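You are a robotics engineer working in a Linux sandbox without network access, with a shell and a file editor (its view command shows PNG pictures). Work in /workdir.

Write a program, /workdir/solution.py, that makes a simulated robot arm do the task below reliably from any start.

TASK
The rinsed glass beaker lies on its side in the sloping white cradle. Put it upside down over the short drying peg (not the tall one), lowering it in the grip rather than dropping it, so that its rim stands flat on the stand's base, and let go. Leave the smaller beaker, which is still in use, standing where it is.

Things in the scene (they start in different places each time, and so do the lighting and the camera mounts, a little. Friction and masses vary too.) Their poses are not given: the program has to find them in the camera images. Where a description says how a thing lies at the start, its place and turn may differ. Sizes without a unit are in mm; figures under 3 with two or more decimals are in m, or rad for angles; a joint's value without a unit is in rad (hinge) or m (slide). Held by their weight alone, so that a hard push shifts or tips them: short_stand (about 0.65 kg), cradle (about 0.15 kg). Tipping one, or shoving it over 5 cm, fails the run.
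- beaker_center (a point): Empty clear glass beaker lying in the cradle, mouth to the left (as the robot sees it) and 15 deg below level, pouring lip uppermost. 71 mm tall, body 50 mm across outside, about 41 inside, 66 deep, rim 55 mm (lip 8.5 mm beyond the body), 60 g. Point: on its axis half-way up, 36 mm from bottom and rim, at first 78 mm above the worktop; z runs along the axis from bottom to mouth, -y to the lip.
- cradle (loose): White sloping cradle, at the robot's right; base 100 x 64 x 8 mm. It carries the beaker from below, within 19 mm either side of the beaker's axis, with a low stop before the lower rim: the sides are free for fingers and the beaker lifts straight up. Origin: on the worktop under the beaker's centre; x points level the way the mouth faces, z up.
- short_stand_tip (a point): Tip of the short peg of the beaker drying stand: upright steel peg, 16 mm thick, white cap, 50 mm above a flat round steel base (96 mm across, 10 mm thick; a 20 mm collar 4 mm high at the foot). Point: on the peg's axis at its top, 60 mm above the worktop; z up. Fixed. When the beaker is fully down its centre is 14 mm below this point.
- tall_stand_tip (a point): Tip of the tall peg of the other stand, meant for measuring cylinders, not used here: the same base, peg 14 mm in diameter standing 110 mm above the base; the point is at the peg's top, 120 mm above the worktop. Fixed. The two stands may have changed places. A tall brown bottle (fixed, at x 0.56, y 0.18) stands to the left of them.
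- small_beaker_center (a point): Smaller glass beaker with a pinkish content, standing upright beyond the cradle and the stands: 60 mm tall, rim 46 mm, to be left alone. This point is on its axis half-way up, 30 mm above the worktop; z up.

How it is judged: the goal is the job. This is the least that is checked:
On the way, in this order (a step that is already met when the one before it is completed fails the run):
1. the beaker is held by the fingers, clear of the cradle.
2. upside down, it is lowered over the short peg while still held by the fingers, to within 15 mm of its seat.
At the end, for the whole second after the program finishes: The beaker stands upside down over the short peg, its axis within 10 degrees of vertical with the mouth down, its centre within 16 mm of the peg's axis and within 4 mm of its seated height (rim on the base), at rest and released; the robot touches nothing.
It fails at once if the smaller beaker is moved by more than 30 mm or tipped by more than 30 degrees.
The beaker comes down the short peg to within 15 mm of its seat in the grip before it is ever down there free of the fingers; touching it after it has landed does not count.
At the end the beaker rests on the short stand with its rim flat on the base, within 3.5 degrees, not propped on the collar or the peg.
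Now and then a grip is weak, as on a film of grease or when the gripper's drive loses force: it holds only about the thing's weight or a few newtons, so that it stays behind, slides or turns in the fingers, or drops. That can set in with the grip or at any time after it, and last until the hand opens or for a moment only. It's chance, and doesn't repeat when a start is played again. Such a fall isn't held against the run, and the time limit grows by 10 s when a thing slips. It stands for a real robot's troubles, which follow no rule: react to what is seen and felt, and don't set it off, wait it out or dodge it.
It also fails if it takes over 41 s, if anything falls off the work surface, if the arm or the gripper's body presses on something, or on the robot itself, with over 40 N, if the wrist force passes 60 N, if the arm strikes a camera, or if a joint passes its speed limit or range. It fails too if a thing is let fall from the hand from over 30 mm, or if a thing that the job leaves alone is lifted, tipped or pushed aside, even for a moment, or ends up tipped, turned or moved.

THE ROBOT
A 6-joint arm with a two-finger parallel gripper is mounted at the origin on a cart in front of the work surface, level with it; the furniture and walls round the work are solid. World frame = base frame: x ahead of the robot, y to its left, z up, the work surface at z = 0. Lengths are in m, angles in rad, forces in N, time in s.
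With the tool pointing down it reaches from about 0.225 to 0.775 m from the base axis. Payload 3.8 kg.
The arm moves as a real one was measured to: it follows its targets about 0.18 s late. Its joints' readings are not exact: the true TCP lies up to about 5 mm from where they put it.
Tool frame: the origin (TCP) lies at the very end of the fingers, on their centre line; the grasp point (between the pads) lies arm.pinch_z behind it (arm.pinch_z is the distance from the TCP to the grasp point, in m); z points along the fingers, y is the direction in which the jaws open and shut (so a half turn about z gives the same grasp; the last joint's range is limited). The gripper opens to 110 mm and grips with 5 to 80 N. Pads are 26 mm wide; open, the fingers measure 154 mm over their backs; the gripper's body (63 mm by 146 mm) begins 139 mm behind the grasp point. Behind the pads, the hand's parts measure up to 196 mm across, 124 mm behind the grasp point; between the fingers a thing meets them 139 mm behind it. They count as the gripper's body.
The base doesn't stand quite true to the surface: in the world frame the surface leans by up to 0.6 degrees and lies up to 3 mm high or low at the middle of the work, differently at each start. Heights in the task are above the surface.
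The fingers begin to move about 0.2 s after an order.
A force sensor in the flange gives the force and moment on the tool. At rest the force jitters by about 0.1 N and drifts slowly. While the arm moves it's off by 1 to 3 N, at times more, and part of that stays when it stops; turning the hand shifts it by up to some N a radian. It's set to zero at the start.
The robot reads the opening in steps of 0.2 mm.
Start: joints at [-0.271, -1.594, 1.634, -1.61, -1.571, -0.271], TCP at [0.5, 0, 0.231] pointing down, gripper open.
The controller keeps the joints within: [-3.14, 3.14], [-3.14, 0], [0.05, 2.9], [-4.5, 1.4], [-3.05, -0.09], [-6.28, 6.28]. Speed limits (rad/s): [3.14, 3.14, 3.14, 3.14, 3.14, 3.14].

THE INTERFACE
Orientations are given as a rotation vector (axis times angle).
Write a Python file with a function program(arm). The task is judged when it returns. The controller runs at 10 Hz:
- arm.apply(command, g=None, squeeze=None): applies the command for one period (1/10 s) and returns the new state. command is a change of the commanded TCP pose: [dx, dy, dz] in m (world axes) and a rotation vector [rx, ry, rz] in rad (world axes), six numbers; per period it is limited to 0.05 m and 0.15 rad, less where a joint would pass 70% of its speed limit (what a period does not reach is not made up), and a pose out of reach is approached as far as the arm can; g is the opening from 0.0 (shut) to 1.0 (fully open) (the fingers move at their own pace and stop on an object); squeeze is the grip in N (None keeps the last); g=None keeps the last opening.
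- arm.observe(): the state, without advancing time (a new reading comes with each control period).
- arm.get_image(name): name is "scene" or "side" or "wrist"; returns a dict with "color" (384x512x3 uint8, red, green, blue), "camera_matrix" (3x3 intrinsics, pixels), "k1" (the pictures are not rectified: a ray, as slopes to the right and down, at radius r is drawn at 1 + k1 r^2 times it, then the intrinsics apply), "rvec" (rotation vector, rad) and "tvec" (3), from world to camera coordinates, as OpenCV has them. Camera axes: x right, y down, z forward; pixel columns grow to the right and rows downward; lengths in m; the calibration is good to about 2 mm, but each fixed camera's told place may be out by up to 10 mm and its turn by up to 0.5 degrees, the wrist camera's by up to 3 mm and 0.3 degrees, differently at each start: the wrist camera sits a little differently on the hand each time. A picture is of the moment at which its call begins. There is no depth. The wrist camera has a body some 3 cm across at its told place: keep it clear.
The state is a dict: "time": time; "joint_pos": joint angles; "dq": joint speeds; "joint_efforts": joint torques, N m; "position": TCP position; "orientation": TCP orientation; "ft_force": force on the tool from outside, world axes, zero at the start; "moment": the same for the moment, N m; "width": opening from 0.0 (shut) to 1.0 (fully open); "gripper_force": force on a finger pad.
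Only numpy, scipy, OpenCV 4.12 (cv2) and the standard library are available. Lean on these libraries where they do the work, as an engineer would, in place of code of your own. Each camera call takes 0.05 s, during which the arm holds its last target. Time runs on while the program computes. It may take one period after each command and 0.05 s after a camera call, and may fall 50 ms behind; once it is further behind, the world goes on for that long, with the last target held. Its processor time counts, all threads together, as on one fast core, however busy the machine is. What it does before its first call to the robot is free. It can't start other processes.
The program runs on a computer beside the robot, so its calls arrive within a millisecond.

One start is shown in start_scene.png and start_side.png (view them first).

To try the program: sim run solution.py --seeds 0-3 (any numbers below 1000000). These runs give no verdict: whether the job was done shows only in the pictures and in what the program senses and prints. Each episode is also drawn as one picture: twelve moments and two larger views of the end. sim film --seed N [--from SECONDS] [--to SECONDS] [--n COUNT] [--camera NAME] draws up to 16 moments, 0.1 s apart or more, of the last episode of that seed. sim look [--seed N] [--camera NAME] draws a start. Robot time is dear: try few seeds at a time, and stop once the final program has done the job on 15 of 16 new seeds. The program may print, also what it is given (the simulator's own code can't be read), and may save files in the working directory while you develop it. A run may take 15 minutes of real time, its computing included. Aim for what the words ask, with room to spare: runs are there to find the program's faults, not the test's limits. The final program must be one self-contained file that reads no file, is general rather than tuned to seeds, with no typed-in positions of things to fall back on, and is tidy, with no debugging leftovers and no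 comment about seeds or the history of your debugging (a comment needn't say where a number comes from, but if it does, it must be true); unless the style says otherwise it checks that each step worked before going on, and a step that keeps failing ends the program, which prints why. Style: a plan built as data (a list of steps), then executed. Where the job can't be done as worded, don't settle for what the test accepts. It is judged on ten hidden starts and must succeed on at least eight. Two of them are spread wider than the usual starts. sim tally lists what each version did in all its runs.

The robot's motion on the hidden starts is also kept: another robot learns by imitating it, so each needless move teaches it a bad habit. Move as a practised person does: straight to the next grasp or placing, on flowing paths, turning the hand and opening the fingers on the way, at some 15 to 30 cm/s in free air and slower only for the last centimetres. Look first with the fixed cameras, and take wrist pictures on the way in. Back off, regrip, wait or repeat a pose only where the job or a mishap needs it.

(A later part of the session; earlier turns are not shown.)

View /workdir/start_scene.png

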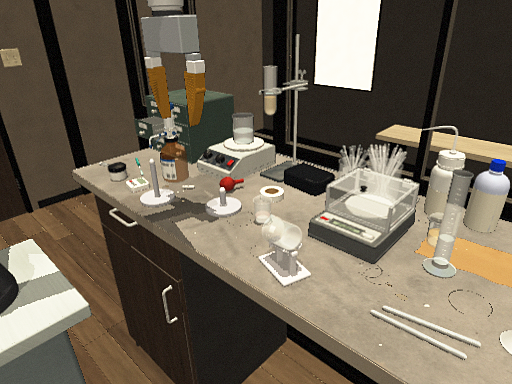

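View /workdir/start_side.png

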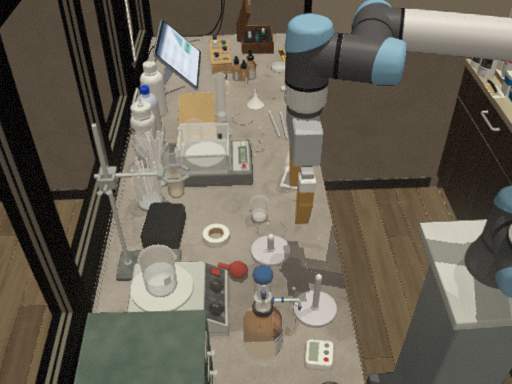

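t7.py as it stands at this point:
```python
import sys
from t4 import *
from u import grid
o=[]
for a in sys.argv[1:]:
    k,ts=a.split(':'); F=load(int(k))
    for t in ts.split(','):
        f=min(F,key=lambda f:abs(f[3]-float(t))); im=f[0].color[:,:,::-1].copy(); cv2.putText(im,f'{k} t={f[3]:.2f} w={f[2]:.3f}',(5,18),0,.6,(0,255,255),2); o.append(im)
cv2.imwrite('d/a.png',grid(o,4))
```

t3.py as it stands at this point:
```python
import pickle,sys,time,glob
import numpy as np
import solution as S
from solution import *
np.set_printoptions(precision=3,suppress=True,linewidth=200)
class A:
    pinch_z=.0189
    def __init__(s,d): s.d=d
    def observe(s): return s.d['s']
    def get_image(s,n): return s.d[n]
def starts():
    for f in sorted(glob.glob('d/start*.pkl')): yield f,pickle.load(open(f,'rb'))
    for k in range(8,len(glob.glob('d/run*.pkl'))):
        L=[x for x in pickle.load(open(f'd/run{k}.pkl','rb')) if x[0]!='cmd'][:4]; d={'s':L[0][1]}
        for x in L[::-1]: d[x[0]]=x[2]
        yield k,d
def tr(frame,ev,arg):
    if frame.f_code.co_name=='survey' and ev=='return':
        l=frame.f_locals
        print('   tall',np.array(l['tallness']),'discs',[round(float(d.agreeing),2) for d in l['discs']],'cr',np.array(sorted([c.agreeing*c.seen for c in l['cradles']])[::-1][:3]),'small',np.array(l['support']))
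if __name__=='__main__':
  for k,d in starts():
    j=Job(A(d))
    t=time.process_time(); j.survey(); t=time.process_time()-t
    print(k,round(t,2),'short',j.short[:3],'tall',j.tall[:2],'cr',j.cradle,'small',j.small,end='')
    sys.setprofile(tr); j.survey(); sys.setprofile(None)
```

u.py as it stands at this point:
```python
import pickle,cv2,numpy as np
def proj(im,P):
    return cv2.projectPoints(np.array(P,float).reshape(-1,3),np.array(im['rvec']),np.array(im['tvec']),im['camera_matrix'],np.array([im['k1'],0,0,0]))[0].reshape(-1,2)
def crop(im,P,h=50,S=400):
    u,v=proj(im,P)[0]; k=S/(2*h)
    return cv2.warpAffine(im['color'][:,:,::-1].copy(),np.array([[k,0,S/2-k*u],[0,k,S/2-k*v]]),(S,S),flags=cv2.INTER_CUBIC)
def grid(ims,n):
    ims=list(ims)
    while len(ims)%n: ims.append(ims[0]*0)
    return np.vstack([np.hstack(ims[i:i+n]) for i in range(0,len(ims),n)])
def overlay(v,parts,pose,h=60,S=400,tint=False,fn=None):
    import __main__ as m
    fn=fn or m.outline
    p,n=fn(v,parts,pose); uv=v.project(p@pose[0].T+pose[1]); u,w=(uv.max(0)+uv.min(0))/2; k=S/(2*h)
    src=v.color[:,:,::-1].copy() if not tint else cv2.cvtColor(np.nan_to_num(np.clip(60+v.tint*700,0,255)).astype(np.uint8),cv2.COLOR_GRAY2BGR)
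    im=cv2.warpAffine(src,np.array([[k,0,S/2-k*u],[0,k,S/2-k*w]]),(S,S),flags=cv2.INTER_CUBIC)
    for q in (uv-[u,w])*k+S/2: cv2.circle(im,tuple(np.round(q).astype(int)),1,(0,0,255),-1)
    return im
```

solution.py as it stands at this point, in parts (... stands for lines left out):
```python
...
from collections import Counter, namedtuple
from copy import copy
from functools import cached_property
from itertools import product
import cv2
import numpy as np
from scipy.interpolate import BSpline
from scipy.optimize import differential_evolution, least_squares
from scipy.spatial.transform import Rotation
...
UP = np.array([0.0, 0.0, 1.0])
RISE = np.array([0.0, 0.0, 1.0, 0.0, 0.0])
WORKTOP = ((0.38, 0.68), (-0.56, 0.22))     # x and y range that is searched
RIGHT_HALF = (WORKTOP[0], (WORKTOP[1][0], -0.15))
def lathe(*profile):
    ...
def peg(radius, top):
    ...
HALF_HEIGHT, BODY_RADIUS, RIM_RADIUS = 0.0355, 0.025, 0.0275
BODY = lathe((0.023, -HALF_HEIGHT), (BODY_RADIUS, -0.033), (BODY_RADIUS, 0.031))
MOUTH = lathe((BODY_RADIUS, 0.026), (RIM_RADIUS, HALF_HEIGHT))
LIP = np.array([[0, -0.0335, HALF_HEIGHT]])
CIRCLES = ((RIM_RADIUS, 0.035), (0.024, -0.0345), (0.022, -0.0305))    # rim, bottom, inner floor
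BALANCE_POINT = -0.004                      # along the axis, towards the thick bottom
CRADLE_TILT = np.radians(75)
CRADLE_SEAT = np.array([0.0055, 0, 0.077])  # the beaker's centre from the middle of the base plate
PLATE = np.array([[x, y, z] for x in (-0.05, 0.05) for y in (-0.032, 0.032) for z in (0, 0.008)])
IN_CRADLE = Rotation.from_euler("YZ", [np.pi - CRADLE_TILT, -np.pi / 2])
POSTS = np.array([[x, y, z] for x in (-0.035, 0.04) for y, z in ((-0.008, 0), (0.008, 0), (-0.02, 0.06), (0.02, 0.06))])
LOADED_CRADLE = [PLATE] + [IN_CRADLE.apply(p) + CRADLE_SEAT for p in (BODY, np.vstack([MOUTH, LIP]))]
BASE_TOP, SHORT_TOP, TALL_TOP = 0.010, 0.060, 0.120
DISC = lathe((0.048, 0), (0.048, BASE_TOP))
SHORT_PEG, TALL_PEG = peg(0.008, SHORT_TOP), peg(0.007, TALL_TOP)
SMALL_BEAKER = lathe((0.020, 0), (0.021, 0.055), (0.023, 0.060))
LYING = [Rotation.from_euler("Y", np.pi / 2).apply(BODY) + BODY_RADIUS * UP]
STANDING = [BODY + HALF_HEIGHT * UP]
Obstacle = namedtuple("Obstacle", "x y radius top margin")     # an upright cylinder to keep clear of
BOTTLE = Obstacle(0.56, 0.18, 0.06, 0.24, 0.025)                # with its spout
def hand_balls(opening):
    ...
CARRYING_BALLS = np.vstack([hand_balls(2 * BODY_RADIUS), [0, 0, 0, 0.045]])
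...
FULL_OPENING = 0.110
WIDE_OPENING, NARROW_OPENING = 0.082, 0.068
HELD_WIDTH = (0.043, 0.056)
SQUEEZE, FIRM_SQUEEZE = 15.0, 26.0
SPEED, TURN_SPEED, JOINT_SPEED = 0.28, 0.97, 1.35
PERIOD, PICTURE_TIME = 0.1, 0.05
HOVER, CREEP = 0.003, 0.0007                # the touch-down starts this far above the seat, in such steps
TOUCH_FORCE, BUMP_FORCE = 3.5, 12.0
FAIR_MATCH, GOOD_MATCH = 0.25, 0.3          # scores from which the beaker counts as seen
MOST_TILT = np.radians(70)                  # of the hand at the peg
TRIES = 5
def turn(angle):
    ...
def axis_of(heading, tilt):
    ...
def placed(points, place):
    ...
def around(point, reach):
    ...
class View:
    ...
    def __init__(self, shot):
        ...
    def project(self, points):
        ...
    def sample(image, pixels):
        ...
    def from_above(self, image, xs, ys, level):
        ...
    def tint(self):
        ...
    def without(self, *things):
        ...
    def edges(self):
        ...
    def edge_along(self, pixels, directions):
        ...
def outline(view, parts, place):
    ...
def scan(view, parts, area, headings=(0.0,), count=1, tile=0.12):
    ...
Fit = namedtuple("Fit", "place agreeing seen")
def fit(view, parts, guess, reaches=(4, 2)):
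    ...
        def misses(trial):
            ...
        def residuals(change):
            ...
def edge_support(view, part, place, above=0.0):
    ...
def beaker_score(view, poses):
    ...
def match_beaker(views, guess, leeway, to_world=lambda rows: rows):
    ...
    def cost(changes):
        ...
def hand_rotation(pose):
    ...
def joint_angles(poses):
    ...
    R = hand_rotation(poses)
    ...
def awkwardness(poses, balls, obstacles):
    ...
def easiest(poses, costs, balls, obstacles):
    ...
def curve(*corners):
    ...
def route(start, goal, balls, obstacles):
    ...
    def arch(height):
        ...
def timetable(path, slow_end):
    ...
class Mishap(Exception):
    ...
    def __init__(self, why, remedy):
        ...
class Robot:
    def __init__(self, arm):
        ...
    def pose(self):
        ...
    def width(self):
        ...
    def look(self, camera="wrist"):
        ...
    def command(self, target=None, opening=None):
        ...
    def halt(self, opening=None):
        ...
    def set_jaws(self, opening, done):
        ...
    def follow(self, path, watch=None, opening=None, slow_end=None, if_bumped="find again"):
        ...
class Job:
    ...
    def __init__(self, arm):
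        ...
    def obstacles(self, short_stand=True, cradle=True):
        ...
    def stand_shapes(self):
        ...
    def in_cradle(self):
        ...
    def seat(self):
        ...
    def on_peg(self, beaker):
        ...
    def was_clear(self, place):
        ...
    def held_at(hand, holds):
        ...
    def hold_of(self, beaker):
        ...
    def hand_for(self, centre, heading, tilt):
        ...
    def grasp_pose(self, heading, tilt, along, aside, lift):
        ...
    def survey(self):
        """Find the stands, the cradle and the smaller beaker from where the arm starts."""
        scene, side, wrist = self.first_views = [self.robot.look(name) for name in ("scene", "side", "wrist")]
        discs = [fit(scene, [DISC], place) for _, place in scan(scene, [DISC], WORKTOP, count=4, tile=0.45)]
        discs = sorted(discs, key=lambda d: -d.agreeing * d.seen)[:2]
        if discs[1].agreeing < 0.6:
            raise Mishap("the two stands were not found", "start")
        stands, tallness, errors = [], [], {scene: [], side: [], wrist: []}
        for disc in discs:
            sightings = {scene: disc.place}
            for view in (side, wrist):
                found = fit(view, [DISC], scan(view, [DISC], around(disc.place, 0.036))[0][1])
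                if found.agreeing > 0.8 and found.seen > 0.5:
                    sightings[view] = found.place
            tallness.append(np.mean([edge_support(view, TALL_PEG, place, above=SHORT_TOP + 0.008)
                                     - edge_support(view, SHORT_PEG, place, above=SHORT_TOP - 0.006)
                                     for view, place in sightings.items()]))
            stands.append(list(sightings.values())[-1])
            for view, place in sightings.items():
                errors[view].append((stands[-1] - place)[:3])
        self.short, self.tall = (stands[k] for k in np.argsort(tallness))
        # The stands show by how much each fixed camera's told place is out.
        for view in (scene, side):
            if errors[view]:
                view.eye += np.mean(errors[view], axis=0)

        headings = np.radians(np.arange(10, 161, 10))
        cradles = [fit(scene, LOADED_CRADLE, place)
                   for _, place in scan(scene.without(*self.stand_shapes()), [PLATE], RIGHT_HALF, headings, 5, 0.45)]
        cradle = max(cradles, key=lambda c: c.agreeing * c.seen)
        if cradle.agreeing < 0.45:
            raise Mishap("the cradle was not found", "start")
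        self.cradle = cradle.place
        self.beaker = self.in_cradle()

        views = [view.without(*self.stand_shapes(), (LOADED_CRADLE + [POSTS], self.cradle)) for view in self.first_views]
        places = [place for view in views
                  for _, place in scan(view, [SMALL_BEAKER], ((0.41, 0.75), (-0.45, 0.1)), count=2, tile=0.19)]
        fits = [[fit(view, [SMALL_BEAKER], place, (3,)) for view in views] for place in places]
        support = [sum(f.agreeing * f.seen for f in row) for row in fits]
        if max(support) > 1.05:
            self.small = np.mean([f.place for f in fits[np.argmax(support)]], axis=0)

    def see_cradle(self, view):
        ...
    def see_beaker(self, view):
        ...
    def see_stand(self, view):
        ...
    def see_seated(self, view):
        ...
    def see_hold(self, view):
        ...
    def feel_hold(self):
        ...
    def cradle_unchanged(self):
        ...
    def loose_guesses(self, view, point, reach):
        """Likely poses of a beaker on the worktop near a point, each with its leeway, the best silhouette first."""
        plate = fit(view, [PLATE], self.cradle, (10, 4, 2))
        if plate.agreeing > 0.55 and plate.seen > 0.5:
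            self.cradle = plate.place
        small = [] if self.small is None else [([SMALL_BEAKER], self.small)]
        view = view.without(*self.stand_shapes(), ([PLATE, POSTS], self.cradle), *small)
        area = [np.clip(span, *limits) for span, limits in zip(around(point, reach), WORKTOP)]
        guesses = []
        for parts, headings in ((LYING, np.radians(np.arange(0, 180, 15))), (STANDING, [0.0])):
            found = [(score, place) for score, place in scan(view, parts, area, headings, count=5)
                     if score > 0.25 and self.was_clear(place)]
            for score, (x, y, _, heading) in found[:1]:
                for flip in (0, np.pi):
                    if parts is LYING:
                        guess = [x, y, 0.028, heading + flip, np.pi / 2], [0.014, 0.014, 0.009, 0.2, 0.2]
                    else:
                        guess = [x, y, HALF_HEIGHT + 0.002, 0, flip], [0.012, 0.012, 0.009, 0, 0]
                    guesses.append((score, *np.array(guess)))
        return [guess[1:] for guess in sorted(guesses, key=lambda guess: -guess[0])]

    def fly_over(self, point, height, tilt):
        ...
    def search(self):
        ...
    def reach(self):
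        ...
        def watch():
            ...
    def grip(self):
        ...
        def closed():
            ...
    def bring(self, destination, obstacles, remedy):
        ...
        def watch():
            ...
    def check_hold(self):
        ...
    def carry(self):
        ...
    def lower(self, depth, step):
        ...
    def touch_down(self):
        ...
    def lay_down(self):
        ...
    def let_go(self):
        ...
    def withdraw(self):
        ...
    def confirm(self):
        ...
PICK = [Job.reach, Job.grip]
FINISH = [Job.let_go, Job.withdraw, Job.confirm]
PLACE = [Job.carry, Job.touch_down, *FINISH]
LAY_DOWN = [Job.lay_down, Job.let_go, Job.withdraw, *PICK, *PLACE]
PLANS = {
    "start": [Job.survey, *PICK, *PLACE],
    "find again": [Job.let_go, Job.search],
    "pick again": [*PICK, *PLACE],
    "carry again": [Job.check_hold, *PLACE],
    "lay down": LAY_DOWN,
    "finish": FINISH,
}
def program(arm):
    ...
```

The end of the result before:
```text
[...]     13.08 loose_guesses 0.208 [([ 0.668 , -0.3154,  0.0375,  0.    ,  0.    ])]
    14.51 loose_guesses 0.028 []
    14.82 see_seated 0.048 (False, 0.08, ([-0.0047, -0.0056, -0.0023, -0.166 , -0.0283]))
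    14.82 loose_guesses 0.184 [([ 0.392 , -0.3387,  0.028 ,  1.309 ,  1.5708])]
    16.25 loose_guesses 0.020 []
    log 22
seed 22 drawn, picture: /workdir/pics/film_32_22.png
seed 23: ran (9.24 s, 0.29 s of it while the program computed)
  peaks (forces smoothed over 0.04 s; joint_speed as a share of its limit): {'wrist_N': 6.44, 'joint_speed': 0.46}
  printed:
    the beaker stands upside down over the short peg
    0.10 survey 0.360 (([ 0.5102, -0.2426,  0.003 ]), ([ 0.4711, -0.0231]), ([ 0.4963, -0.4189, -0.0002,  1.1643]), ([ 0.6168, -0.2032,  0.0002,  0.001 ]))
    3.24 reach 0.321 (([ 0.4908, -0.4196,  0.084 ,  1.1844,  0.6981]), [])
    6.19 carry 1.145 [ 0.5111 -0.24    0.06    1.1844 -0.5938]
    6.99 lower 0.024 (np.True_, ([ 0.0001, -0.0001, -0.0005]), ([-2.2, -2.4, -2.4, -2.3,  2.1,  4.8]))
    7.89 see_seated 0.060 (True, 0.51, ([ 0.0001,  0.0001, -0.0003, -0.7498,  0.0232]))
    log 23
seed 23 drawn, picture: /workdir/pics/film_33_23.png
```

```bash
cd /workdir; python3 t7.py 22:5.4,5.7,6.2,8.2 20:6.2,7.7,9.5,10.5 21:6.35,7.0,7.8,9.9; grep -E 'see_hold|see_stand' d/run20.txt | sed 's/array//g' | tail -34;  grep -E 'see_hold' d/run21.txt | sed 's/array//g' | tail -16
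```

View /workdir/d/a.png

```text
5.20 see_hold 0.056 (([-0.0023,  0.0002,  0.0073,  0.6145]), 0.46, 0.0478, 15.0, ([-3.6, -3.7,  2.3]))
5.20 see_stand 0.012 [ 0.475  -0.2498  0.0029]
5.35 see_hold 0.056 (([-0.0023,  0.0002,  0.0073,  0.6145]), 0.47, 0.0478, 15.0, ([-2.6, -2.3,  2.6]))
5.35 see_stand 0.012 [ 0.475  -0.2496  0.0027]
5.50 see_hold 0.044 (([-0.0019, -0.0001,  0.007 ,  0.6603]), 0.45, 0.0478, 15.0, ([-2.5, -0.8,  0.5]))
5.50 see_stand 0.016 [ 0.475  -0.2495  0.0025]
5.65 see_hold 0.052 (([-0.0016,  0.0001,  0.0083,  0.6266]), 0.49, 0.0478, 15.0, ([-3. , -2.2,  0.9]))
5.65 see_stand 0.012 [ 0.475  -0.2495  0.0021]
5.80 see_hold 0.060 (([-0.0016,  0.0001,  0.0083,  0.6266]), 0.46, 0.0478, 15.0, ([-2.7, -1.3, -0.4]))
5.80 see_stand 0.012 [ 0.475  -0.2495  0.002 ]
5.95 see_hold 0.035 (([-0.004 , -0.0001,  0.0102,  0.6264]), 0.4, 0.0509, 0.0, ([-2.8, -2.3,  0.6]))
5.95 see_stand 0.008 [ 0.475  -0.2495  0.0018]
6.20 see_hold 0.028 (([-0.0065, -0.0001,  0.0193,  0.6916]), 0.46, 0.0475, 15.0, ([-4. ,  1.3, 24.2]))
6.35 see_hold 0.028 (([-0.0065, -0.0001,  0.0193,  0.6916]), 0.46, 0.048, 9.0, ([-2.8, -1.8, -0.7]))
6.35 see_stand 0.008 [ 0.475  -0.2496  0.0017]
6.50 see_hold 0.044 (([-0.0056, -0.    ,  0.0193,  0.6993]), 0.45, 0.048, 8.6, ([-2.7, -2.1, -2.1]))
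6.50 see_stand 0.012 [ 0.475  -0.2496  0.0017]
6.65 see_hold 0.052 (([-0.0056, -0.    ,  0.0193,  0.6993]), 0.46, 0.048, 8.6, ([-2.7, -1.5, -2.7]))
6.65 see_stand 0.012 [ 0.475  -0.2496  0.0017]
6.80 see_hold 0.048 (([-0.0056, -0.    ,  0.0193,  0.6993]), 0.45, 0.048, 8.6, ([-2.4, -2. , -2.5]))
6.80 see_stand 0.008 [ 0.475  -0.2496  0.0018]
6.95 see_hold 0.032 (([-0.0056, -0.    ,  0.0193,  0.6993]), 0.43, 0.048, 8.6, ([-3.5, -3. ,  4.9]))
6.95 see_stand 0.008 [ 0.4749 -0.2495  0.0019]
7.10 see_hold 0.056 (([-0.0056, -0.    ,  0.0193,  0.6993]), 0.44, 0.048, 8.6, ([-2.6, -1.7,  2.1]))
7.10 see_stand 0.012 [ 0.4749 -0.2494  0.0019]
7.25 see_hold 0.052 (([-0.0056, -0.    ,  0.0193,  0.6993]), 0.45, 0.048, 8.6, ([-2.2, -1.5,  0.2]))
7.25 see_stand 0.008 [ 0.4748 -0.2495  0.0018]
7.40 see_hold 0.048 (([-0.0056, -0.    ,  0.0193,  0.6993]), 0.43, 0.048, 8.6, ([-2.5, -1.2,  0.4]))
7.40 see_stand 0.016 [ 0.4749 -0.2495  0.0017]
7.55 see_hold 0.044 (([-0.0056, -0.    ,  0.0193,  0.6993]), 0.47, 0.048, 8.6, ([-2.1, -1.9, -0.4]))
7.55 see_stand 0.008 [ 0.4749 -0.2495  0.0017]
7.70 see_hold 0.040 (([-0.0056, -0.    ,  0.0193,  0.6993]), 0.46, 0.048, 8.6, ([-2.3, -1.3, -0.2]))
7.70 see_stand 0.008 [ 0.4749 -0.2495  0.0016]
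9.55 see_hold 0.048 (([-0.0026, -0.    ,  0.013 ,  0.746 ]), 0.44, 0.0481, 8.6, ([-1.9, -1.8,  1.5]))
5.60 see_hold 0.035 (([-0.0028, -0.0004,  0.006 ,  0.5944]), 0.56, 0.0477, 15.0, ([-1.1, -1.7,  1.5]))
5.75 see_hold 0.068 (([-0.0028, -0.0004,  0.006 ,  0.5944]), 0.59, 0.0477, 15.0, ([-0.8,  0.8, -0.1]))
5.90 see_hold 0.060 (([-0.0028, -0.0004,  0.006 ,  0.5944]), 0.56, 0.0477, 15.0, ([-1.2, -1.2, -1.1]))
6.05 see_hold 0.072 (([-0.0048,  0.0004,  0.0087,  0.6179]), 0.53, 0.0509, 0.0, ([-1.7, -1.5, -0.3]))
6.20 see_hold 0.032 (([-0.0077,  0.    ,  0.0182,  0.653 ]), 0.31, 0.0485, 14.6, ([-1.3, -0.6, -0.7]))
6.35 see_hold 0.032 (([-0.0023,  0.0002,  0.0361,  0.667 ]), 0.45, 0.0477, 25.7, ([-1.6, -0.3,  5.4]))
6.50 see_hold 0.028 (([-0.0023,  0.0002,  0.0361,  0.667 ]), 0.44, 0.0477, 25.6, ([-0.6, -0.9, -0.9]))
6.65 see_hold 0.044 (([-0.0023,  0.0002,  0.0361,  0.667 ]), 0.42, 0.0477, 25.6, ([-0.8, -1.2, -2.8]))
6.80 see_hold 0.048 (([-0.0023,  0.0002,  0.0361,  0.667 ]), 0.4, 0.0477, 25.6, ([-1.1, -1.4, -3.2]))
6.95 see_hold 0.048 (([-0.0023,  0.0002,  0.0361,  0.667 ]), 0.44, 0.0477, 25.6, ([-0.7, -0.8, -3.3]))
7.10 see_hold 0.048 (([-0.0023,  0.0002,  0.0361,  0.667 ]), 0.4, 0.0477, 25.6, ([-0.1, -2. ,  3.8]))
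7.25 see_hold 0.048 (([-0.0035,  0.0005,  0.0347,  0.7042]), 0.4, 0.0477, 25.6, ([-1. , -0.1,  0.8]))
7.40 see_hold 0.036 (([-0.0035,  0.0005,  0.0347,  0.7042]), 0.37, 0.0477, 25.6, ([ 0.2, -1.8,  0.8]))
7.55 see_hold 0.064 (([-0.0035,  0.0005,  0.0347,  0.7042]), 0.42, 0.0477, 25.6, ([-0.4, -0.7, -0.5]))
7.70 see_hold 0.080 (([-0.0035,  0.0005,  0.0347,  0.7042]), 0.39, 0.0477, 25.6, ([-0.6, -0.6, -0.2]))
7.85 see_hold 0.068 (([-0.0035,  0.0005,  0.0347,  0.7042]), 0.45, 0.0477, 25.6, ([-0.3, -0.6,  0.1]))
```

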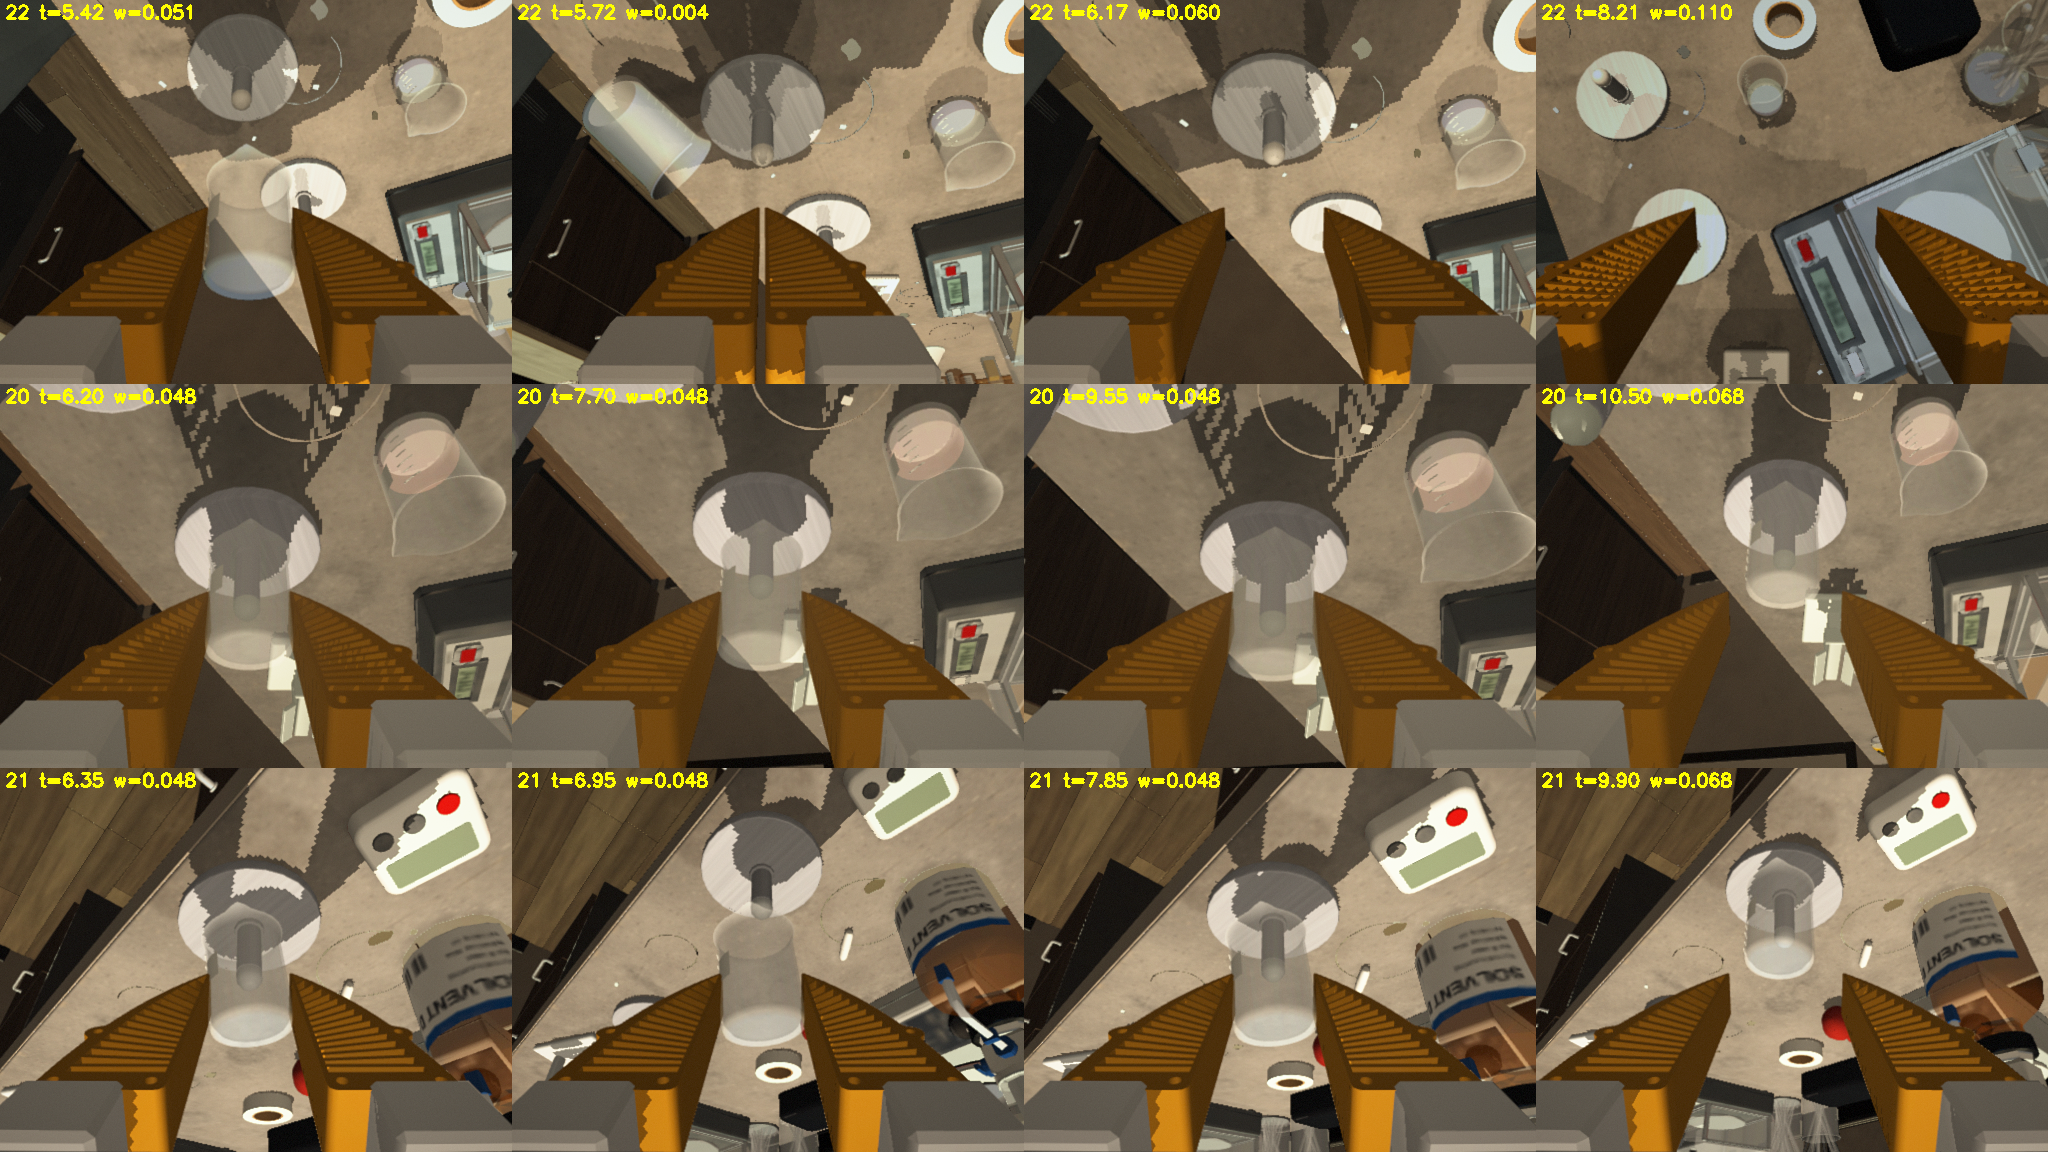

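```bash
cd /workdir; cat > t13.py <<'E'
from t3 import *
from u import grid,overlay
o=[]
for k,d in starts():
  if k in (20,12,14):
    j=Job(A(d))
    def tr(frame,ev,arg):
        if frame.f_code.co_name=='survey' and ev=='return':
            l=frame.f_locals
            for p,row in zip(l['places'],l['fits']): print(k,p[:2],[(round(float(f.agreeing),2),round(float(f.seen),2)) for f in row])
            o.extend(np.nan_to_num(np.clip(60+v.tint*900,0,255)).astype(np.uint8) for v in l['views'])
    sys.setprofile(tr); j.survey(); sys.setprofile(None)
cv2.imwrite('d/a.png',grid(o,3))
E
python3 t13.py
```

View /workdir/d/a.png

```text
12 [ 0.455 -0.288] [(0.91, 0.8), (0.42, 0.4), (0.43, 0.59)]
12 [ 0.479 -0.255] [(0.41, 0.71), (0.0, 0.4), (0.17, 0.89)]
12 [ 0.422 -0.342] [(0.11, 1.0), (0.5, 0.48), (0.0, 0.08)]
12 [ 0.428 -0.303] [(0.26, 0.93), (0.64, 0.38), (0.06, 0.46)]
12 [ 0.671 -0.132] [(0.0, 0.0), (0.46, 0.81), (0.38, 0.5)]
12 [ 0.449 -0.297] [(0.91, 0.83), (0.0, 0.28), (0.76, 0.51)]
14 [ 0.566 -0.381] [(0.24, 0.74), (0.15, 0.45), (0.0, 0.0)]
14 [ 0.71  -0.324] [(0.42, 0.91), (0.03, 1.0), (0.0, 0.0)]
14 [ 0.425 -0.309] [(0.12, 0.59), (0.67, 0.52), (0.14, 0.37)]
14 [ 0.596 -0.246] [(0.0, 0.0), (1.0, 0.83), (0.24, 0.7)]
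14 [ 0.602 -0.237] [(0.0, 0.0), (0.93, 0.87), (0.75, 0.87)]
14 [ 0.674 -0.132] [(0.32, 0.63), (0.23, 0.81), (0.37, 0.47)]
20 [ 0.596 -0.198] [(0.77, 0.79), (0.13, 1.0), (0.14, 1.0)]
20 [ 0.626 -0.171] [(0.55, 0.71), (0.06, 1.0), (0.1, 1.0)]
20 [0.572 0.045] [(0.0, 0.39), (0.74, 1.0), (0.05, 1.0)]
20 [ 0.41  -0.417] [(0.2, 0.43), (0.58, 0.68), (0.0, 0.0)]
20 [ 0.671 -0.129] [(0.28, 0.86), (0.31, 0.91), (0.54, 0.5)]
20 [0.647 0.033] [(0.2, 0.37), (0.16, 0.56), (0.2, 0.69)]
```

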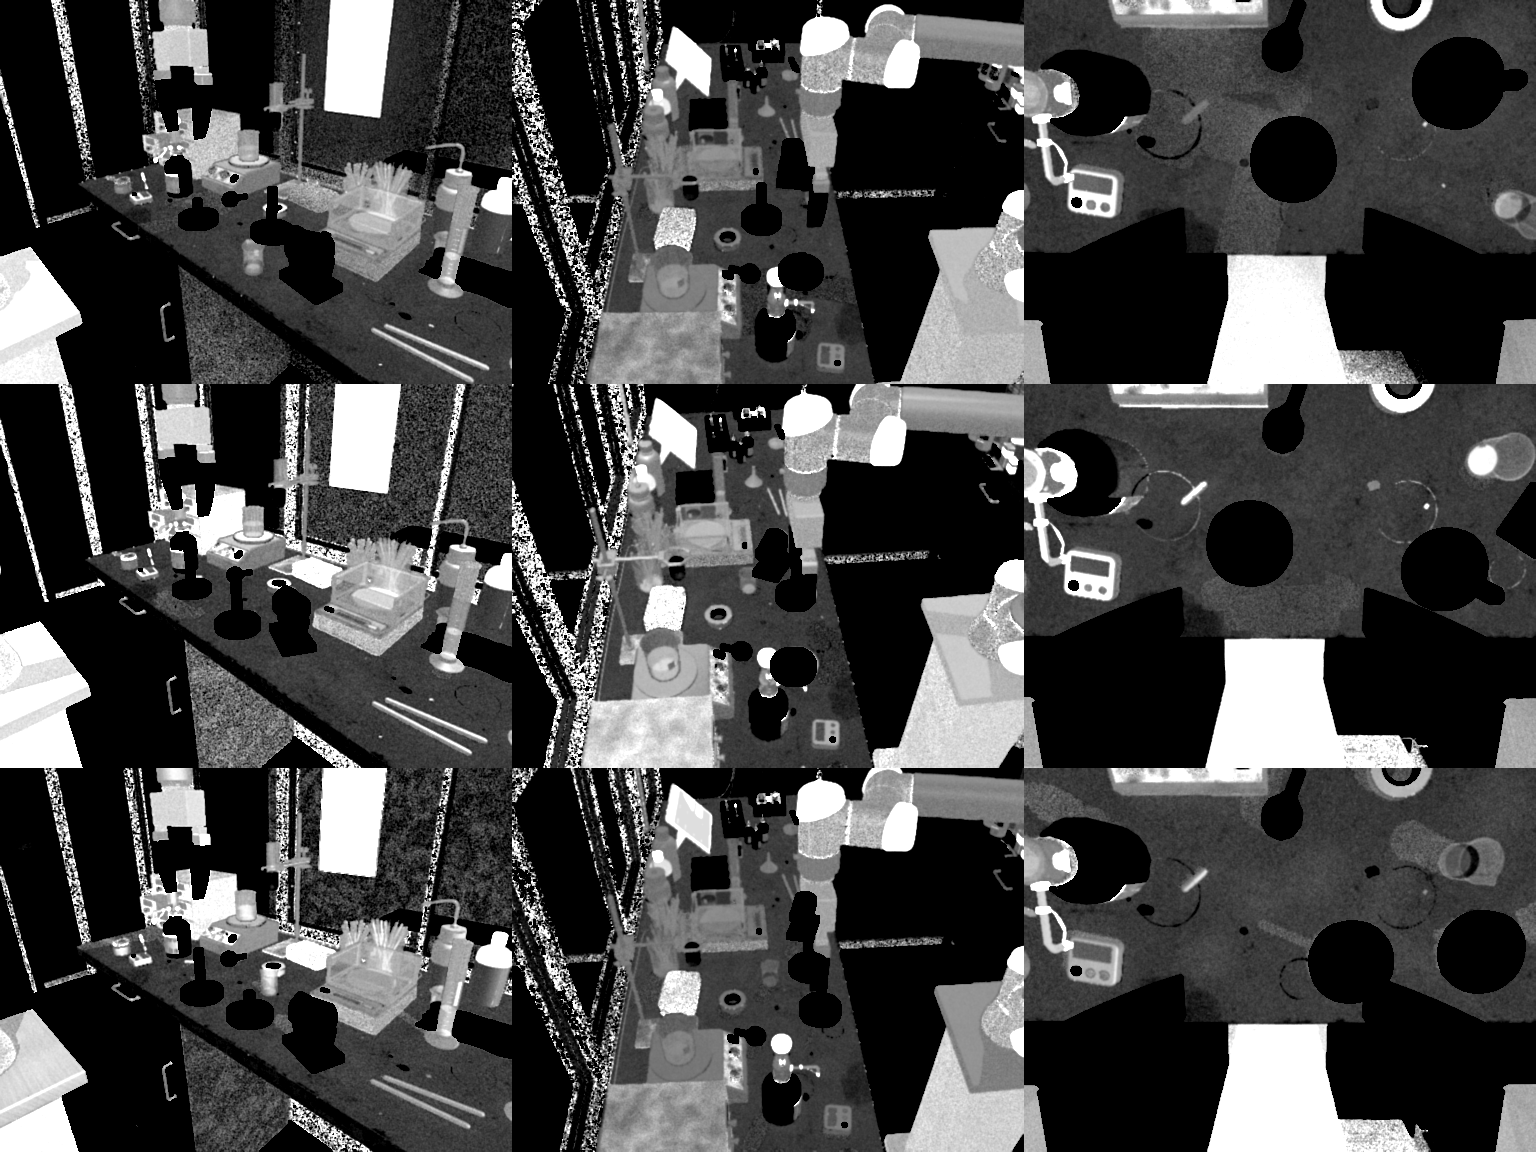

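```bash
cd /workdir; python3 - <<'E'
s=open('solution.py').read()
def rep(a,b):
    global s
    assert s.count(a)==1,a
    s=s.replace(a,b)
rep("count=2, tile=0.19)","count=4, tile=0.19)")
rep("score > 0.25 and self.was_clear","score > 0.4 and self.was_clear")
rep("TRIES = 5","TRIES = 4")
open('solution.py','w').write(s)
E
cat > t14.py <<'E'
from t3 import *
from multiprocessing import Pool
import copy as cp
def one(a):
    k,d=a; j=Job(A(d)); t=time.process_time(); j.survey(); out=[f'{k} {time.process_time()-t:.2f} small {j.small}']
    rng=np.random.default_rng(5)
    for r in range(6):
        e=cp.deepcopy(d); gain=[.5,.7,1.25,1.45,1,1][r]*np.array([1,1,1])*rng.uniform(.88,1.12,3)
        for n in ('scene','side','wrist'):
            e[n]['color']=np.clip(e[n]['color']*gain+rng.normal(0,1.5,e[n]['color'].shape),0,255).astype(np.uint8)
            if n!='wrist' and r>3: e[n]['tvec']=e[n]['tvec']+rng.uniform(-.007,.007,3)
        m=Job(A(e))
        try: m.survey()
        except Mishap as x: out.append(f'  r{r} {x}'); continue
        er=[np.abs(m.short-j.short)[:2].max(),np.abs(m.cradle-j.cradle)[:2].max(),abs(m.cradle-j.cradle)[3]]
        if er[0]>.005 or er[1]>.008 or er[2]>.1: out.append(f'  r{r} {gain} {np.array(er)}')
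    return '\n'.join(out)
for r in Pool(4).map(one,[s for s in starts() if s[0] not in (16,17,18,19)]): print(r)
E
OMP_NUM_THREADS=1 python3 t14.py
```

```text
d/start0.pkl 0.29 small [ 0.573 -0.232 -0.    -0.001]
d/start1.pkl 0.21 small [ 0.621 -0.228 -0.     0.012]
d/start2.pkl 0.34 small [ 0.602 -0.179 -0.     0.008]
d/start3.pkl 0.28 small [ 0.599 -0.23  -0.    -0.027]
d/start4.pkl 0.22 small [ 0.572 -0.159 -0.    -0.008]
d/start5.pkl 0.32 small [ 0.593 -0.2   -0.     0.03 ]
  r3 the cradle was not found
d/start6.pkl 0.37 small [ 0.61  -0.188 -0.     0.01 ]
d/start7.pkl 0.35 small [ 0.699 -0.227  0.     0.003]
8 0.29 small [ 0.589 -0.269 -0.     0.004]
9 0.29 small [ 0.575 -0.188  0.     0.006]
10 0.36 small [ 0.662 -0.241 -0.    -0.001]
11 0.37 small [ 0.635 -0.238 -0.     0.004]
12 0.30 small [ 0.452 -0.289 -0.     0.001]
13 0.24 small [ 0.628 -0.248  0.    -0.002]
14 0.21 small [ 0.601 -0.24   0.     0.012]
15 0.32 small [ 0.609 -0.194 -0.     0.031]
20 0.37 small [ 0.584 -0.208  0.     0.001]
21 0.34 small [ 0.569 -0.286  0.     0.003]
22 0.19 small [ 0.631 -0.2   -0.    -0.003]
23 0.22 small [ 0.617 -0.203  0.     0.001]
```

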